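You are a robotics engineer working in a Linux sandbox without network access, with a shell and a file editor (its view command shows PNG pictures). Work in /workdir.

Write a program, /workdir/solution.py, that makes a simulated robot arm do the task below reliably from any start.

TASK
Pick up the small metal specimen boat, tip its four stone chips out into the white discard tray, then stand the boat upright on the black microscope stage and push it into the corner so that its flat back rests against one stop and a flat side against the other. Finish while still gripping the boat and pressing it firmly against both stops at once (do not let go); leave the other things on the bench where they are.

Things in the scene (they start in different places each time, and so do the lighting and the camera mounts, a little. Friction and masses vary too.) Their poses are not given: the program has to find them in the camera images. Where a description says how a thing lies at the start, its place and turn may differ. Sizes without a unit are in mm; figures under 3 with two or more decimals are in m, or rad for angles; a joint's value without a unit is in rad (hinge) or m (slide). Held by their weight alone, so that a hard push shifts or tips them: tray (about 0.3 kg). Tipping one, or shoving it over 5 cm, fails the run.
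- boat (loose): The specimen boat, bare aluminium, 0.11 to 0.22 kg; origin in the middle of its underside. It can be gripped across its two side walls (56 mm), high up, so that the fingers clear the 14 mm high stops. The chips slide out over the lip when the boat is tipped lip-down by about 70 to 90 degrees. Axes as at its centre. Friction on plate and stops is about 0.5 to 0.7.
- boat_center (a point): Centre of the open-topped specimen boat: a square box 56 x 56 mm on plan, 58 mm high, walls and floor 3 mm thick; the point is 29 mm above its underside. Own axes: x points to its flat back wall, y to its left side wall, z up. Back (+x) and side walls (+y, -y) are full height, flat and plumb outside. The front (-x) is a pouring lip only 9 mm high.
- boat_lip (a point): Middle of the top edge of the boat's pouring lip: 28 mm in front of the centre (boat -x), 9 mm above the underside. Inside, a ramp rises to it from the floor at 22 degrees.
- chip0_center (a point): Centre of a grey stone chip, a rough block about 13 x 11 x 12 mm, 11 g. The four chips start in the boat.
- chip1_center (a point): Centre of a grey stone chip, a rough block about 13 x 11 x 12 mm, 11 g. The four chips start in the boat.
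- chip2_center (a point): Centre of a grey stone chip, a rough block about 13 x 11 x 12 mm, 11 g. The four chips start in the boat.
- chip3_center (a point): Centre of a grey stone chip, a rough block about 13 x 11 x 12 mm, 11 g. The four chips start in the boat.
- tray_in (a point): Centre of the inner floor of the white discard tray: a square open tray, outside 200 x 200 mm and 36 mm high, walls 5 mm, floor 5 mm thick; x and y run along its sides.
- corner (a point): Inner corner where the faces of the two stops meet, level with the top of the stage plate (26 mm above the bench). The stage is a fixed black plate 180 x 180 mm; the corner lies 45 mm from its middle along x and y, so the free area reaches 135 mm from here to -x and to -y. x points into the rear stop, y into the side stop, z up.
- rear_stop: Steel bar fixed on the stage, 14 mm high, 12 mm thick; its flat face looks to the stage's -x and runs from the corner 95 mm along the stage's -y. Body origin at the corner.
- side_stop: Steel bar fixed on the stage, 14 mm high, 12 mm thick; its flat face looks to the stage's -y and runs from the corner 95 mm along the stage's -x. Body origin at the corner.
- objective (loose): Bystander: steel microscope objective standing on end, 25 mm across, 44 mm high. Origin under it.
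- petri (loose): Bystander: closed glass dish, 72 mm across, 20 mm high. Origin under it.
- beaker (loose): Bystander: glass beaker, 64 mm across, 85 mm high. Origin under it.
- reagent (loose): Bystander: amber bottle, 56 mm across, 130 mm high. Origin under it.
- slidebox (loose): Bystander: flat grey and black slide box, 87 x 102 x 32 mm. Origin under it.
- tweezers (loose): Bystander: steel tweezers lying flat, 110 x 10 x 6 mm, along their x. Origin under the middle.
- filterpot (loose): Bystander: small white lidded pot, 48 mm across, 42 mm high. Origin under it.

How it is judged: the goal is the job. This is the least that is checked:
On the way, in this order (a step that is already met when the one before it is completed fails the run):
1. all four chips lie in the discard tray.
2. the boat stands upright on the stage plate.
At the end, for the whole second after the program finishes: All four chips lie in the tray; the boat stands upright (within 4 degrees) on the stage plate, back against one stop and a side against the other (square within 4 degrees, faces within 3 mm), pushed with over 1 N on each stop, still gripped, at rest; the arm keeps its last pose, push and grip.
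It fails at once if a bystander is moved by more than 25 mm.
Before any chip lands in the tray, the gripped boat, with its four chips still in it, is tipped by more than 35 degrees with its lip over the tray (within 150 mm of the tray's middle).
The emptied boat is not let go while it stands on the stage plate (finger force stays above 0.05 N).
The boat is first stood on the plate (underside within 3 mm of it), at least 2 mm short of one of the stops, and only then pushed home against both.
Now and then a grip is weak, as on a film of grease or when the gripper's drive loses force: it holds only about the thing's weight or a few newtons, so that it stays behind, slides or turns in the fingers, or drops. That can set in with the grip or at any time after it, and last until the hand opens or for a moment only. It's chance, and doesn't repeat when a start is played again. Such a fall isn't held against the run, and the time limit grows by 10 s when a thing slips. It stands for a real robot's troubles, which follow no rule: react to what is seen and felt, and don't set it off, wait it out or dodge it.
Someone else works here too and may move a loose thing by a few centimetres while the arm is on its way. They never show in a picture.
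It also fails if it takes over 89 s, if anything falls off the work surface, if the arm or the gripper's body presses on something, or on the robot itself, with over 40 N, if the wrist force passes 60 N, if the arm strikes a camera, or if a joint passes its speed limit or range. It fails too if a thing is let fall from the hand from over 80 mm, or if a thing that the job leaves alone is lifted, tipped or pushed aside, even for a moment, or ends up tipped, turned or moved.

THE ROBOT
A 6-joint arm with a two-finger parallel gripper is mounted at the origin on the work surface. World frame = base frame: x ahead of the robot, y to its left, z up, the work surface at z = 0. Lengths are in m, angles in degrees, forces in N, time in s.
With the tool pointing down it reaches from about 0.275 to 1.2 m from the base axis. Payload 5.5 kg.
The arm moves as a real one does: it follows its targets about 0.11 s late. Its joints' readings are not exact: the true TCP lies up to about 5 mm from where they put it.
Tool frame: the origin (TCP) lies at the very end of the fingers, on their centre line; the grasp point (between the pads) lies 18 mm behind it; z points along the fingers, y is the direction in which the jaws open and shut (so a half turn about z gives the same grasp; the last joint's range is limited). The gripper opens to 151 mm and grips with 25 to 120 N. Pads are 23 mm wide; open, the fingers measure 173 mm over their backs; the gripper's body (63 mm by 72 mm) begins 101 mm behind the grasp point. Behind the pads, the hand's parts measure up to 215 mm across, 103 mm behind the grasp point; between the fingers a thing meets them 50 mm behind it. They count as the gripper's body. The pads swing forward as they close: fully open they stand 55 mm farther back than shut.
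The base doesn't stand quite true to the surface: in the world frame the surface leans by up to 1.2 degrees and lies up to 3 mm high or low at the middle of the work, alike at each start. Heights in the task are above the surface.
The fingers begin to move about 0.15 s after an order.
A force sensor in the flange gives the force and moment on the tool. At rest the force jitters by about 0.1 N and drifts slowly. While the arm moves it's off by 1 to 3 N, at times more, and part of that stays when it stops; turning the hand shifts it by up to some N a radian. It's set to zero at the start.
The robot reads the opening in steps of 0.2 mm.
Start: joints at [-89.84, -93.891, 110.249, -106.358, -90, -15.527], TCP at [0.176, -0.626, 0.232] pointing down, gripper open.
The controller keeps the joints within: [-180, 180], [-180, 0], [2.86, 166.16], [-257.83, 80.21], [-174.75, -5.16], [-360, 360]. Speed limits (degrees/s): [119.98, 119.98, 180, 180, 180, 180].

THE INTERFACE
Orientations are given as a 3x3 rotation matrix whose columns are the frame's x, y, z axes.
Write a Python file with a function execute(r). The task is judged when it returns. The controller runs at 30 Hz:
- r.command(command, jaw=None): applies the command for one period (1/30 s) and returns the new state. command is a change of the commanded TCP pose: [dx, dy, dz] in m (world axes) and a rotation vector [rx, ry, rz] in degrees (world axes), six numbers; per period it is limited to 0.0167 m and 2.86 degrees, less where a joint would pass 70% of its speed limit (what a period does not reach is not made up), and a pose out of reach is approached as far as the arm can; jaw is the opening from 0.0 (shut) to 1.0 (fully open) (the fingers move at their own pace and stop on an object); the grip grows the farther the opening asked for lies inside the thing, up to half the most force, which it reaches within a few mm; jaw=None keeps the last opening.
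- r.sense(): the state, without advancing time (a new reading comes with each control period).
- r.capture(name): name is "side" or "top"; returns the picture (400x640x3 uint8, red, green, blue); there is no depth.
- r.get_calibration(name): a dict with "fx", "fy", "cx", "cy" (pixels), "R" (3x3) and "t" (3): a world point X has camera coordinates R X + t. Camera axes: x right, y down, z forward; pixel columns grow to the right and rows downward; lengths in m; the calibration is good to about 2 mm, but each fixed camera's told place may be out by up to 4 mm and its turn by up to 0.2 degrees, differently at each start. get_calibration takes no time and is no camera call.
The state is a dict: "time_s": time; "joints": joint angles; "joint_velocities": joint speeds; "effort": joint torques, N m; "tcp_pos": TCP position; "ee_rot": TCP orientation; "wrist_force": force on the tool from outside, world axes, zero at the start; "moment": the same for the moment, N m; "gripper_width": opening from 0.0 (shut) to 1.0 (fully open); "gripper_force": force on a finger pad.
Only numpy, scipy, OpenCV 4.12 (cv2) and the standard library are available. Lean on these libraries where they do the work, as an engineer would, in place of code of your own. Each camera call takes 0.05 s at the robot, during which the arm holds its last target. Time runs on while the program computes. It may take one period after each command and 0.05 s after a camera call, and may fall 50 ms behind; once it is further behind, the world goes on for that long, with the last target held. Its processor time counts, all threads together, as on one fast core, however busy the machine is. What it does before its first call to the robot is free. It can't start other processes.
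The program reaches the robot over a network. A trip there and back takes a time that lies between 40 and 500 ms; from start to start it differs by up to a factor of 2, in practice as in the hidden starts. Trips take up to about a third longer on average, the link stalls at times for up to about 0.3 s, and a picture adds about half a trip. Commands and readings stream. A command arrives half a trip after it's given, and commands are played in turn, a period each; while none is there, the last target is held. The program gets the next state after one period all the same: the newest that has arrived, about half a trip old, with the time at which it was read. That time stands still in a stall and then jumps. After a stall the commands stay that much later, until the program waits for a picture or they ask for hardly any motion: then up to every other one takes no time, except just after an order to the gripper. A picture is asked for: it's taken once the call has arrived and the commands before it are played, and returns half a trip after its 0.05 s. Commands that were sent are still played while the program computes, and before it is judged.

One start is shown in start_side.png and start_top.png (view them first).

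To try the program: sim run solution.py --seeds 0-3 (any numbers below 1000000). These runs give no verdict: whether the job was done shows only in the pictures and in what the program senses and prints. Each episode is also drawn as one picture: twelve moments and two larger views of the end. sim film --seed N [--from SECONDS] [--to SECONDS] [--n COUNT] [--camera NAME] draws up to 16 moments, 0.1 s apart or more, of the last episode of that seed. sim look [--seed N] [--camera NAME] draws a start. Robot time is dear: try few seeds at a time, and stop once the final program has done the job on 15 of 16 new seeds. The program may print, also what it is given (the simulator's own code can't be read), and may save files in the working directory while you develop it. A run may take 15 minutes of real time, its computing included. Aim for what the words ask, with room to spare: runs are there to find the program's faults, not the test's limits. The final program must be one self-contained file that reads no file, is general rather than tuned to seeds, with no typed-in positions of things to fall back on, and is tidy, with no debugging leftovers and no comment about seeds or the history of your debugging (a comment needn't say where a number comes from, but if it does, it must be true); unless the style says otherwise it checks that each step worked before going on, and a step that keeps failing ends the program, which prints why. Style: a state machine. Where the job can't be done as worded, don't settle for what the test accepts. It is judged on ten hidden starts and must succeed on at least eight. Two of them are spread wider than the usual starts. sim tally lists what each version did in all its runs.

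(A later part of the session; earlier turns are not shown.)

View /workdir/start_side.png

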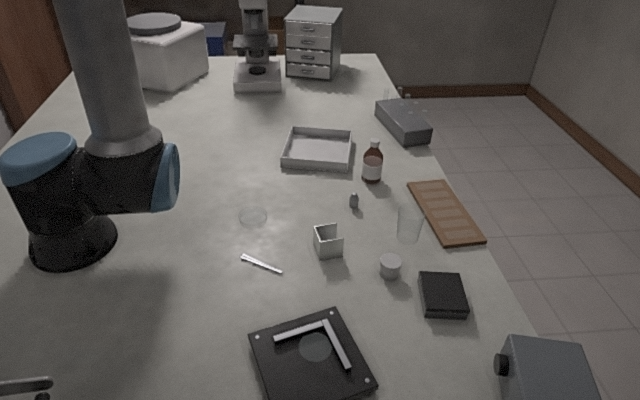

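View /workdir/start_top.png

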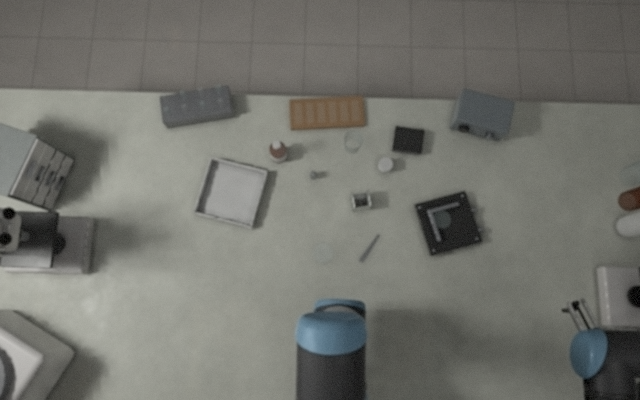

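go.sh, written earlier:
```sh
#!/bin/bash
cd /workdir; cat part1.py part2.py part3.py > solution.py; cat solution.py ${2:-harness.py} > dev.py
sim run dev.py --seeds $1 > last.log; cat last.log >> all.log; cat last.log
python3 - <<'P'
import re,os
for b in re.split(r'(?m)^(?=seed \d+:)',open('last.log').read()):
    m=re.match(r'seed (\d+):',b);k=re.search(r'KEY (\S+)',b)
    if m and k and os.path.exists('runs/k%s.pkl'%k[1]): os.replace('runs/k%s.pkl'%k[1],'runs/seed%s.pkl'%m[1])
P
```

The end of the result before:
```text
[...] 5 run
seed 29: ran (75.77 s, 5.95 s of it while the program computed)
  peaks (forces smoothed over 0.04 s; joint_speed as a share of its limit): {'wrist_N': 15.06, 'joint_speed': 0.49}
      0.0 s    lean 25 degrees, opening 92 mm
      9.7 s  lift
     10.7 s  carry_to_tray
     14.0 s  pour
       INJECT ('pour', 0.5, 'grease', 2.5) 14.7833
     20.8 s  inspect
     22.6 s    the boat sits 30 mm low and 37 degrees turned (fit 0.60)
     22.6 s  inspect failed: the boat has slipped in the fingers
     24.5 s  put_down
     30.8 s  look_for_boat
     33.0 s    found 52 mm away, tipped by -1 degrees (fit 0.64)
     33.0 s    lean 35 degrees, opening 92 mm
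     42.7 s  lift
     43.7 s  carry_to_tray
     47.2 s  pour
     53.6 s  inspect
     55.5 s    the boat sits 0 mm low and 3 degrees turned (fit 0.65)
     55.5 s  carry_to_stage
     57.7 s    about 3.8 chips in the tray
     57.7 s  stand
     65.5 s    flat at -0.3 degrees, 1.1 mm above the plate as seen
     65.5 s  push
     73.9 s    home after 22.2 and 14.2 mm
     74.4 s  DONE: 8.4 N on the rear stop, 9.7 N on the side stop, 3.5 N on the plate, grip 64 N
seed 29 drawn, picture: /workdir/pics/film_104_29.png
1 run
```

```bash
cd /workdir && cat part1.py
```

```bash
cd /workdir && cat part2.py
```

```bash
cd /workdir && cat part3.py; cat go.sh; cat mkfault.py
```

```text
"""Empty the specimen boat into the discard tray and seat it in the corner of the stage.

Things are found by fitting wire models to the edges in the two camera pictures, the hand's way is
checked against them, and a state machine (class Job) does the work and checks each step.
Units are m, rad, N and s; figures multiplied by MM or DEG are in mm or degrees.
"""
from collections import Counter
from copy import copy
from dataclasses import dataclass
from functools import lru_cache, reduce
from itertools import product

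import cv2
import numpy as np
from scipy.ndimage import convolve1d
from scipy.optimize import least_squares, minimize
from scipy.spatial.transform import Rotation

cv2.setNumThreads(1)
MM, DEG = 1e-3, np.pi / 180
UP = np.array([0.0, 0.0, 1.0])


class Trouble(Exception):
    """A step did not work."""


class WeakGrip(Trouble):
    """The boat gives way in the fingers and has to be gripped anew."""


# ---------------------------------------------------------------- geometry

# The bench's fixed lean in the base frame, from stereo and touch: z = BENCH_Z0 + BENCH_SLOPE . xy
BENCH_Z0, BENCH_SLOPE = 0.0105, np.array([-0.012, -0.0035])
WORK_LOW, WORK_HIGH = np.array([0.23, -0.58]), np.array([0.83, 0.62])
BOAT_HALF = np.array([28, 28, 29]) * MM
PAD_ON_BOAT = np.array([4, 0, 15]) * MM  # the usual grip: high on the side walls, over the centre of mass
TRAY_FLOOR, PLATE_TOP, CORNER = 5 * MM, 26 * MM, 45 * MM


def rot(axis, angle):
    return Rotation.from_euler(axis, angle).as_matrix()


def bench_z(p):
    return BENCH_Z0 + np.asarray(p)[..., :2] @ BENCH_SLOPE


def along_bench(xy):
    """Horizontal shifts, bent to follow the bench."""
    xy = np.asarray(xy, float)
    return np.concatenate([xy, (xy @ BENCH_SLOPE)[..., None]], -1)


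class Pose:
    def __init__(self, p=(0, 0, 0), R=np.eye(3)):
        self.p, self.R = np.array(p, float), np.array(R, float)

    def __matmul__(self, other):
        return Pose(self.p + self.R @ other.p, self.R @ other.R)

    def inv(self):
        return Pose(-self.R.T @ self.p, self.R.T)

    def apply(self, pts):
        return np.asarray(pts) @ self.R.T + self.p

    def moved(self, shift):
        return Pose(self.p + shift, self.R)

    def turn_to(self, other):
        return Rotation.from_matrix(other.R @ self.R.T).as_rotvec()

    @property
    def yaw(self):
        """Heading, read from the y axis so that tipping about y leaves it alone."""
        return np.arctan2(-self.R[0, 1], self.R[1, 1])

    @property
    def height(self):
        return self.p[2] - bench_z(self.p)


LEAN = Rotation.from_rotvec([BENCH_SLOPE[1], -BENCH_SLOPE[0], 0]).as_matrix()


def on_bench(xy, yaw=0.0, height=0.0):
    return Pose([xy[0], xy[1], bench_z(xy) + height], LEAN @ rot("z", yaw))


def grid(reach, step):
    ticks = np.arange(-round(reach / step), round(reach / step) + 1) * step
    return np.stack(np.meshgrid(ticks, ticks), -1).reshape(-1, 2)


# ---------------------------------------------------------------- models of the things

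def unblocked(pts, eye, boxes):
    """True for the points whose line to the eye misses all boxes (low corner, high corner)."""
    t = (boxes[None] - pts[:, None, None]) / ((eye - pts)[:, None, None] + 1e-12)
    near, far = t.min(2).max(2), t.max(2).min(2)
    return ~((near < far) & (far > 0)).any(1)


class Wire:
    """A thing's straight edges, the boxes that hide them and its half size on plan, all in mm."""

    def __init__(self, lines, boxes, half, top, spacing):
        pts, tangents = [], []
        for a, b in np.array(lines, float):
            length = np.linalg.norm(b - a)
            n = max(1, round(length / spacing))
            pts += [a + (b - a) * (i + 0.5) / n for i in range(n)]
            tangents += [(b - a) / length] * n
        self.pts, self.tangents = np.array(pts) * MM, np.array(tangents)
        self.boxes = np.array(boxes, float).reshape(-1, 2, 3) * MM
        self.half, self.top = np.array(half) * MM, top * MM

    def outline(self, eye):
        seen = unblocked(self.pts, eye, self.boxes)
        return self.pts[seen], self.tangents[seen]

    def plan_distance(self, pts):
        d = np.abs(pts[..., :2]) - self.half
        return np.linalg.norm(np.maximum(d, 0), axis=-1) + np.minimum(d.max(-1), 0)


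class Round:
    """A stack of upright cylinders (radius, bottom, top in mm)."""

    def __init__(self, parts, glass=False):
        self.parts, self.glass = np.array(parts) * MM, glass
        self.radius, self.top = self.parts[:, 0].max(), self.parts[:, 2].max()

    def outline(self, eye):
        pts, tangents = [], []
        for radius, bottom, top in self.parts:
            quarter = max(2, round(radius / (5 * MM)))
            a = np.arctan2(eye[1], eye[0]) + np.arange(4 * quarter) * np.pi / 2 / quarter
            ring = radius * np.c_[np.cos(a), np.sin(a), 0 * a]
            along = np.c_[-np.sin(a), np.cos(a), 0 * a]
            foot = (ring @ eye > 0) | self.glass
            side = np.outer(np.arange(bottom + 4 * MM, top, 8 * MM), UP)
            pts += [ring + top * UP, ring[foot] + bottom * UP, ring[quarter] + side, ring[-quarter] + side]
            tangents += [along, along[foot], np.tile(UP, (2 * len(side), 1))]
        return np.vstack(pts), np.vstack(tangents)

    def plan_distance(self, pts):
        return np.linalg.norm(pts[..., :2], axis=-1) - self.radius


def loop(corners, z):
    return [((*a, z), (*b, z)) for a, b in zip(corners, corners[1:] + corners[:1])]


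def rectangle(hx, hy, z):
    return loop([(hx, hy), (-hx, hy), (-hx, -hy), (hx, -hy)], z)


def posts(xs, ys, bottom, top):
    return [((x, y, bottom), (x, y, top)) for x in xs for y in ys]


BOAT_RIM = loop([(-28, 26.5), (26.5, 26.5), (26.5, -26.5), (-28, -26.5)], 29)[:3]
BOAT_WALLS = [((-26, 26.4, -28), (27, 26.6, 28)), ((-26, -26.6, -28), (27, -26.4, 28)),
              ((26.4, -27, -28), (26.6, 27, 28)), ((-27, -27, -28), (27, 27, -27)), ((-27, -26, -28), (-26, 26, -21))]
BOAT = Wire(
    BOAT_RIM + rectangle(28, 28, -29) + posts([28], [28, -28], -29, 29) + posts([-28], [26.5, -26.5], -29, 29)
    + posts([25], [25, -25], -26, 29) + [((-27, -25, -20), (-27, 25, -20))],
    BOAT_WALLS, half=(28, 28), top=29, spacing=7)
RIM_LINES = [Wire([line], BOAT_WALLS, half=(28, 28), top=29, spacing=5) for line in BOAT_RIM]
BOAT_SOLID = np.array([((-28, 25, -29), (28, 28, 29)), ((-28, -28, -29), (28, -25, 29)),
                       ((25, -28, -29), (28, 28, 29)), ((-28, -28, -29), (28, 28, -26)),
                       ((-28, -28, -29), (-25, 28, -20))]) * MM
TRAY = Wire(
    rectangle(97.5, 97.5, 36) + rectangle(100, 100, 0) + rectangle(95, 95, 5)
    + posts([100, -100], [100, -100], 0, 36),
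    [((-98, -98, 1), (98, 98, 4))] + [((s - 1, -98, 1), (s + 1, 98, 35)) for s in (97.5, -97.5)]
    + [((-98, s - 1, 1), (98, s + 1, 35)) for s in (97.5, -97.5)],
    half=(100, 100), top=36, spacing=16)
STAGE = Wire(
    rectangle(90, 90, 26) + loop([(45, 45), (-50, 45), (-50, 57), (57, 57), (57, -50), (45, -50)], 40),
    [], half=(90, 90), top=26, spacing=14)
SLIDEBOX = Wire(rectangle(43.5, 51, 32) + rectangle(43.5, 51, 0), [((-42, -50, 1), (42, 50, 31))],
                half=(43.5, 51), top=32, spacing=12)
REAGENT = Round([(28, 0, 70), (13, 115, 130)])
FILTERPOT = Round([(24, 0, 42)])
BEAKER = Round([(32, 0, 85)], glass=True)
OBJECTIVE = Round([(12, 0, 36), (6, 40, 44)])
FLAT_THINGS = 20 * MM  # the dish and the tweezers are not looked for: the hand stays above this


@dataclass
class Thing:
    model: object
    pose: Pose

    def plan_distance(self, pts):
        return self.model.plan_distance(self.pose.inv().apply(pts))


# ---------------------------------------------------------------- seeing

GOOD_FIT = 0.36      # least mean edge strength under a model that is really there
CHIP_SPOT = 140      # what count_chips sums up for one chip with its shadow


class Camera:
    def __init__(self, name, calibration, blur):
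        c = calibration
        self.name, self.blur = name, blur
        self.K = np.array([[c["fx"], 0, c["cx"] - 0.5], [0, c["fy"], c["cy"] - 0.5], [0, 0, 1]])  # to array indices
        self.pose = Pose(c["t"], c["R"]).inv()

    def rays(self, pts, pose=None):
        return (pose or self.pose).inv().apply(pts) @ self.K.T

    def project(self, pts, pose=None):
        h = self.rays(pts, pose)
        return h[..., :2] / h[..., 2:]


class View:
    """A picture and, for each of BINS directions, how much each pixel looks like an edge or a line."""
    BINS = 12

    def __init__(self, camera, frames):
        self.camera = camera
        self.gray = cv2.cvtColor(np.mean(frames, 0, dtype=np.float32), cv2.COLOR_RGB2GRAY) + 20
        smooth = cv2.GaussianBlur(np.log(self.gray), (0, 0), camera.blur)
        gx, gy = (cv2.Sobel(smooth, -1, *d, scale=1 / 8) for d in ((1, 0), (0, 1)))
        gxx, gxy, gyy = (cv2.Sobel(smooth, -1, *d, scale=(camera.blur + 0.5) / 4)
                         for d in ((2, 0), (1, 1), (0, 2)))
        energy = []
        for a in np.arange(self.BINS) * np.pi / self.BINS:
            c, s = float(np.cos(a)), float(np.sin(a))
            energy.append(cv2.magnitude(c * gx + s * gy, c * c * gxx + 2 * c * s * gxy + s * s * gyy))
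        across = self.BINS // 2
        total = energy[0] + energy[across]
        level = 0.012 + 0.5 * total + 0.5 * cv2.GaussianBlur(total, (0, 0), 2.0)
        level[[0, -1]] = np.inf
        self.edges = np.vstack([(e - 0.7 * energy[i - across]) / level for i, e in enumerate(energy)])

    def without(self, thing, solid=True):
        """A copy with the thing's whole shape, or only its lines, blanked, so that no other model is drawn to it."""
        pts, tangents = thing.model.outline(thing.pose.inv().apply(self.camera.pose.p))
        strokes = pts[:, None] + tangents[:, None] * np.array([[-8 * MM], [8 * MM]]) * (not solid)
        strokes = np.int32(np.round(self.camera.project(thing.pose.apply(strokes))))
        mask = np.zeros(self.gray.shape, np.uint8)
        if solid:
            strokes = [cv2.convexHull(strokes[:, 0].copy())]
            cv2.fillConvexPoly(mask, strokes[0], 1)
        cv2.polylines(mask, list(strokes), solid, 1, 3 if solid else 2)
        view = copy(self)
        view.edges = self.edges.copy()
        view.edges.reshape(self.BINS, *mask.shape)[:, mask > 0] = 0.1
        return view


class Outline:
    """The part of a model that one view sees near one pose, past the `screen` that the arm makes."""

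    def __init__(self, view, model, pose, screen=None):
        camera = view.camera
        eye = camera.pose.p
        pts, tangents = model.outline(pose.inv().apply(eye))
        world = pose.apply(pts)
        uv = camera.project(world)
        rows = len(view.gray)
        keep = screen.lets_through(world, eye) if screen else np.ones(len(pts), bool)
        d = (camera.project(pose.apply(pts + tangents * MM)) - uv)[keep]
        self.view, self.pts, self.share = view, pts[keep], keep.sum() / max(1, len(keep))
        self.weight = np.float32(np.linalg.norm(d, axis=1) * np.linalg.norm(pose.p - eye) / camera.K[0, 0] / MM)
        self.row = np.float32(np.round(np.arctan2(d[:, 0], -d[:, 1]) / np.pi * View.BINS) % View.BINS * rows)

    def total(self, pose, shifts):
        if not len(self.pts):
            return np.zeros(len(shifts))
        camera = self.view.camera
        a = np.float32(camera.rays(pose.apply(self.pts)))
        b = np.float32(shifts @ camera.pose.R @ camera.K.T)
        depth = b[:, 2:] + a[:, 2]
        x = (b[:, :1] + a[:, 0]) / depth
        y = np.clip((b[:, 1:2] + a[:, 1]) / depth, 0, len(self.view.gray) - 1) + self.row
        return cv2.remap(self.view.edges, x, y, cv2.INTER_LINEAR) @ self.weight


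NO_SHIFT = np.zeros((1, 3))


def agreement(outlines, pose, shifts=NO_SHIFT):
    """Mean edge strength under the outlines, for each shift of the pose."""
    return sum(o.total(pose, shifts) for o in outlines) / max(1, sum(o.weight.sum() for o in outlines))


def search(views, model, poses, shifts, screen=None, taken=(), gap=0.0):
    """The best (score, pose) among all poses and shifts that keep `gap` from the things in `taken`."""
    best, free = (-np.inf, poses[0]), {}
    for pose in poses:
        place = tuple(pose.p)
        if place not in free:
            free[place] = shifts
            for thing in taken:
                free[place] = free[place][thing.plan_distance(pose.p + free[place]) > gap]
        if len(free[place]):
            scores = agreement([Outline(v, model, pose, screen) for v in views], pose, free[place])
            if scores.max() > best[0]:
                best = (scores.max(), pose.moved(free[place][scores.argmax()]))
    return best


def polish(cost, n, evaluations):
    start = np.vstack([np.zeros(n), np.eye(n)])
    result = minimize(cost, start[0], method="Nelder-Mead",
                      options=dict(initial_simplex=start, xatol=0.05, fatol=1e-3, maxfev=evaluations))
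    return result.fun, result.x


def slid(pose, u):
    """The pose slid and turned on the bench by u, in steps of about half a pixel."""
    return Pose(pose.p + along_bench(u[:2] * 1.5 * MM), rot("z", u[2] * 1.5 * DEG) @ pose.R)


def refine(views, model, pose, screen=None, vary=slid):
    outlines = [Outline(v, model, pose, screen) for v in views]
    cost, u = polish(lambda u: -agreement(outlines, vary(pose, u))[0], 3, 90)
    return -cost, vary(pose, u)


def find_near(views, model, pose, reach, turns=(0,), screen=None):
    poses = [Pose(pose.p, rot("z", a) @ pose.R) for a in turns]
    _, pose = search(views, model, poses, along_bench(grid(reach, 2 * MM)), screen)
    return refine(views, model, pose, screen)


def find_anywhere(views, model, yaws, step, taken, gap, height=0.0):
    """Search the work area tile by tile, since an outline changes with its place, and refine the best."""
    tile = 0.2
    shifts = along_bench(grid(tile / 2, step))
    xs, ys = (np.arange(low + tile / 2, high, tile) for low, high in zip(WORK_LOW, WORK_HIGH))
    found = [search(views, model, [on_bench(xy, yaw, height) for yaw in yaws], shifts, taken=taken, gap=gap)
             for xy in product(xs, ys)]
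    turns = np.diff(yaws[:2]) * [-1 / 3, 0, 1 / 3] if len(yaws) > 1 else [0]
    found.sort(key=lambda f: -f[0])
    return max((find_near(views, model, pose, step, turns) for _, pose in found[:3]), key=lambda f: f[0])


def register(cameras, sightings):
    """Correct the cameras' told poses so that both agree on the squares (per thing: a pose per camera)."""
    corners = np.array(list(product((-0.09, 0.09), (-0.09, 0.09), [0.03])))
    pixels = [[c.project(pose.apply(corners)) for c, pose in zip(cameras, seen)] for seen in sightings]
    spread = np.array([2.5 * MM] * 3 + [0.12 * DEG] * 3)

    def unpack(u):
        errors = u[:12].reshape(2, 6) * spread
        mounts = [c.pose @ Pose(e[:3], Rotation.from_rotvec(e[3:]).as_matrix()) for c, e in zip(cameras, errors)]
        return mounts, [slid(seen[0], v) for seen, v in zip(sightings, u[12:].reshape(-1, 3))]

    def residuals(u):
        mounts, poses = unpack(u)
        misfit = [c.project(pose.apply(corners), mount) - uv
                  for pose, seen in zip(poses, pixels) for c, mount, uv in zip(cameras, mounts, seen)]
        return np.r_[u[:12], np.ravel(misfit) / 0.7]

    mounts, poses = unpack(least_squares(residuals, np.zeros(12 + 3 * len(sightings)), max_nfev=5).x)
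    for camera, mount in zip(cameras, mounts):
        camera.pose = mount
    return poses


def shading_error(view, pose, centre):
    """Log misfit of the picture round `centre` with a drawn boat whose faces may have any smooth shade."""
    camera, fine = view.camera, 3
    half = int(camera.K[0, 0] * 52 * MM / np.linalg.norm(centre - camera.pose.p)) + 1
    n = 2 * half + 1
    u0, v0 = np.round(camera.project(centre))
    patch = cv2.getRectSubPix(view.gray, (n, n), (u0, v0)).ravel()
    ticks = (np.arange(n * fine) + 0.5) / fine - 0.5 - half
    u, v = (g.ravel() for g in np.meshgrid(ticks + u0, ticks + v0))
    rays = camera.pose.R @ np.linalg.inv(camera.K) @ np.stack([u, v, np.ones(u.size)])
    ray, eye = np.float32(pose.R.T @ rays), np.float32(pose.inv().apply(camera.pose.p))
    depth, label, faces = np.full(u.size, np.inf, np.float32), np.zeros(u.size, int), {}
    for (low, high), k in product(BOAT_SOLID, range(3)):
        plane = high[k] if eye[k] > high[k] else low[k]
        t = np.float32(plane - eye[k]) / ray[k]
        hit = t < depth
        for j in {0, 1, 2} - {k}:
            c = eye[j] + t * ray[j]
            hit &= (c > low[j]) & (c < high[j])
        depth[hit], label[hit] = t[hit], faces.setdefault((k, plane), len(faces) + 1)
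    cell, m = np.arange(n * fine) // fine, len(faces) + 1
    cover = np.bincount((cell[:, None] * n + cell).ravel() * m + label, minlength=n * n * m)
    cover = cv2.GaussianBlur(np.float32(cover.reshape(n, n, m) / fine ** 2), (0, 0), camera.blur).reshape(-1, m)
    x, y = (g.reshape(-1, 1) for g in np.meshgrid(*[np.linspace(-1, 1, n, dtype=np.float32)] * 2))
    tents_x, tents_y = (np.maximum(0, 1 - 3 * np.abs(c - np.linspace(-1, 1, 7))) for c in (x, y))
    background = cover[:, :1] * (tents_x[:, :, None] * tents_y[:, None]).reshape(n * n, -1)
    inside = (x * x + y * y < 1).ravel()
    A = np.hstack([cover, cover[:, 1:] * x, cover[:, 1:] * y, background])[inside]
    b = (patch / patch.mean() - 1)[inside]
    ridge = np.diag(np.r_[np.full(m, 0.02), np.full(A.shape[1] - m, 0.1)])
    misfit = b - A @ np.linalg.solve(A.T @ A + ridge, A.T @ b)
    return np.log(np.mean(np.hypot(misfit, 0.02))) + 0.015 * np.sum(cover.sum(0) > 4)  # more faces fit anything better


def choose_facing(side, top, poses):
    """Of boat poses that share nearly one outline, the (score, pose) that edges and shading fit best."""
    ranked = []
    for pose in poses:
        score, fit = find_near([side], BOAT, pose, 4 * MM, np.arange(-8, 9, 4) * DEG)
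        rims = [Outline(side, line, fit) for line in RIM_LINES]
        merit = 2 * score + min([agreement([o], fit)[0] for o in rims if o.share > 0.5] + [0.4])
        merit -= polish(lambda u: shading_error(side, slid(fit, 0.7 * u), poses[0].p), 3, 22)[0]
        if top:
            top_score, top_fit = search([top], BOAT, [fit], along_bench(grid(5 * MM, MM)))
            shade, _ = polish(lambda u: shading_error(top, slid(top_fit, np.r_[u, 0]), poses[0].p), 2, 12)
            merit += top_score - 0.7 * shade
        ranked.append((merit, score, fit))
    return max(ranked, key=lambda entry: entry[0])[1:]


def find_things(views):
    """Everything on the bench as {model: Thing}, and the views with those things blanked."""
    side, top = views
    things, sightings = {}, []
    for name, model, yaws in (("stage", STAGE, np.arange(0, 360, 6)), ("tray", TRAY, np.arange(0, 90, 5))):
        score, pose = find_anywhere([top], model, yaws * DEG, 8 * MM, things.values(), 80 * MM)
        if score < GOOD_FIT:
            raise Trouble(f"the {name} is not to be seen (fit {score:.2f})")
        sightings.append([find_near([side], model, pose, 24 * MM)[1], pose])
        things[model] = Thing(model, pose)
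    rest = views
    for thing, pose in zip(things.values(), register([side.camera, top.camera], sightings)):
        thing.pose = pose
        rest = [v.without(thing) for v in rest]
    for model, yaws, step in ((SLIDEBOX, np.arange(0, 180, 10), 6), (REAGENT, [0], 3),
                              (BOAT, np.arange(0, 360, 12), 4), (BEAKER, [0], 2.5),
                              (FILTERPOT, [0], 3), (OBJECTIVE, [0], 2)):
        _, pose = find_anywhere(rest, model, np.array(yaws) * DEG, step * MM, things.values(), 20 * MM,
                                BOAT_HALF[2] if model is BOAT else 0.0)
        if model is BOAT:
            score, pose = choose_facing(side, top, [pose @ Pose(R=rot("z", k * np.pi / 2)) for k in range(4)])
            if score < GOOD_FIT:
                raise Trouble(f"the boat is not to be seen (fit {score:.2f})")
        things[model] = Thing(model, pose)
        rest = [v.without(things[model]) for v in rest]
    return things, rest


def support_height(things, pts):
    """Height above the bench of what a boat at these places would rest on."""
    return np.select([things[TRAY].plan_distance(pts) < 0, things[STAGE].plan_distance(pts) < 0],
                     [TRAY_FLOOR, PLATE_TOP], 0.0)


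def find_fallen_boat(views, things, lost_at, screen):
    """(score, pose) of a boat that dropped at `lost_at` and stands, or lies on its front, back or rim."""
    bystanders = [t for t in things.values() if t.model not in (BOAT, TRAY, STAGE)]
    rest = [reduce(View.without, bystanders, v).without(things[TRAY], False).without(things[STAGE], False)
            for v in views]
    found = []
    for offset in grid(0.08, 0.08):
        middle = on_bench(lost_at.p[:2] + offset, lost_at.yaw, BOAT_HALF[2])
        shifts = along_bench(grid(0.04, 3 * MM))
        shifts += support_height(things, middle.p + shifts)[:, None] * UP
        poses = [middle @ Pose(R=rot("z", yaw * DEG) @ rot("y", pitch * DEG))
                 for yaw in range(-80, 81, 10) for pitch in (0, -90, 90)]
        found.append(search(rest, BOAT, poses, shifts, screen, bystanders, 20 * MM))
    found.sort(key=lambda f: -f[0])
    _, pose = max((find_near(rest, BOAT, pose, 4 * MM, np.array([-4, 0, 4]) * DEG, screen) for _, pose in found[:3]),
                  key=lambda f: f[0])
    top = views[1] if Outline(views[1], BOAT, pose, screen).share > 0.95 else None
    return choose_facing(views[0], top, [pose @ Pose(R=rot("y", k * np.pi / 2)) for k in range(4)])


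def find_in_hand(side, due, screen):
    """(score, pose) of the held boat, which may have slid down from `due` and turned about the pads."""
    across = side.camera.pose.R[:, 0]
    shifts = np.array([a * across - down * UP for a in np.arange(-15, 16, 1.5) * MM
                       for down in np.arange(-9, 28, 1.5) * MM])
    pivot = Pose(PAD_ON_BOAT)
    poses = [due @ pivot @ Pose(R=rot("y", a * DEG)) @ pivot.inv() for a in range(-56, 57, 4)]
    _, pose = search([side], BOAT, poses, shifts, screen)
    return refine([side], BOAT, pose, screen,
                  lambda p, u: (p @ Pose(R=rot("y", 2 * u[2] * DEG))).moved((u[0] * across + u[1] * UP) * MM))


TRAY_FLOOR_POINTS = np.c_[grid(84 * MM, 2 * MM), np.full(85 * 85, TRAY_FLOOR + 6 * MM)]


def dark_spots(view, tray):
    """A 2 mm map of the tray's floor: how much darker each place is than its surroundings."""
    uv = np.float32(view.camera.project(tray.apply(TRAY_FLOOR_POINTS))).reshape(85, 85, 2)
    floor = cv2.GaussianBlur(cv2.remap(view.gray, uv, None, cv2.INTER_LINEAR, borderMode=cv2.BORDER_REPLICATE),
                             (0, 0), 1)
    bare = np.minimum(*(cv2.morphologyEx(floor, cv2.MORPH_CLOSE, np.ones(k)) for k in ((1, 45), (45, 1))))
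    return 1 - floor / bare


def count_chips(spots, spots_when_empty):
    """The number of chips, give or take one: they touch and shade each other in the blurred picture."""
    new = spots - cv2.dilate(spots_when_empty, np.ones((3, 3)))
    return new[new > 0.06].sum() * 2 * 2 / np.sqrt(max(new.max(), 0.25)) / CHIP_SPOT


def clutter(view, spots):
    """For each spot on the bench, the share of the area round it that shows edges."""
    edgy = np.float32(view.edges.reshape(View.BINS, *view.gray.shape).max(0) > 0.4)
    uv = np.float32(view.camera.project(spots[:, None] + along_bench(grid(45 * MM, 3 * MM))))
    return cv2.remap(edgy, uv, None, cv2.INTER_LINEAR, borderValue=1).mean(1)
```

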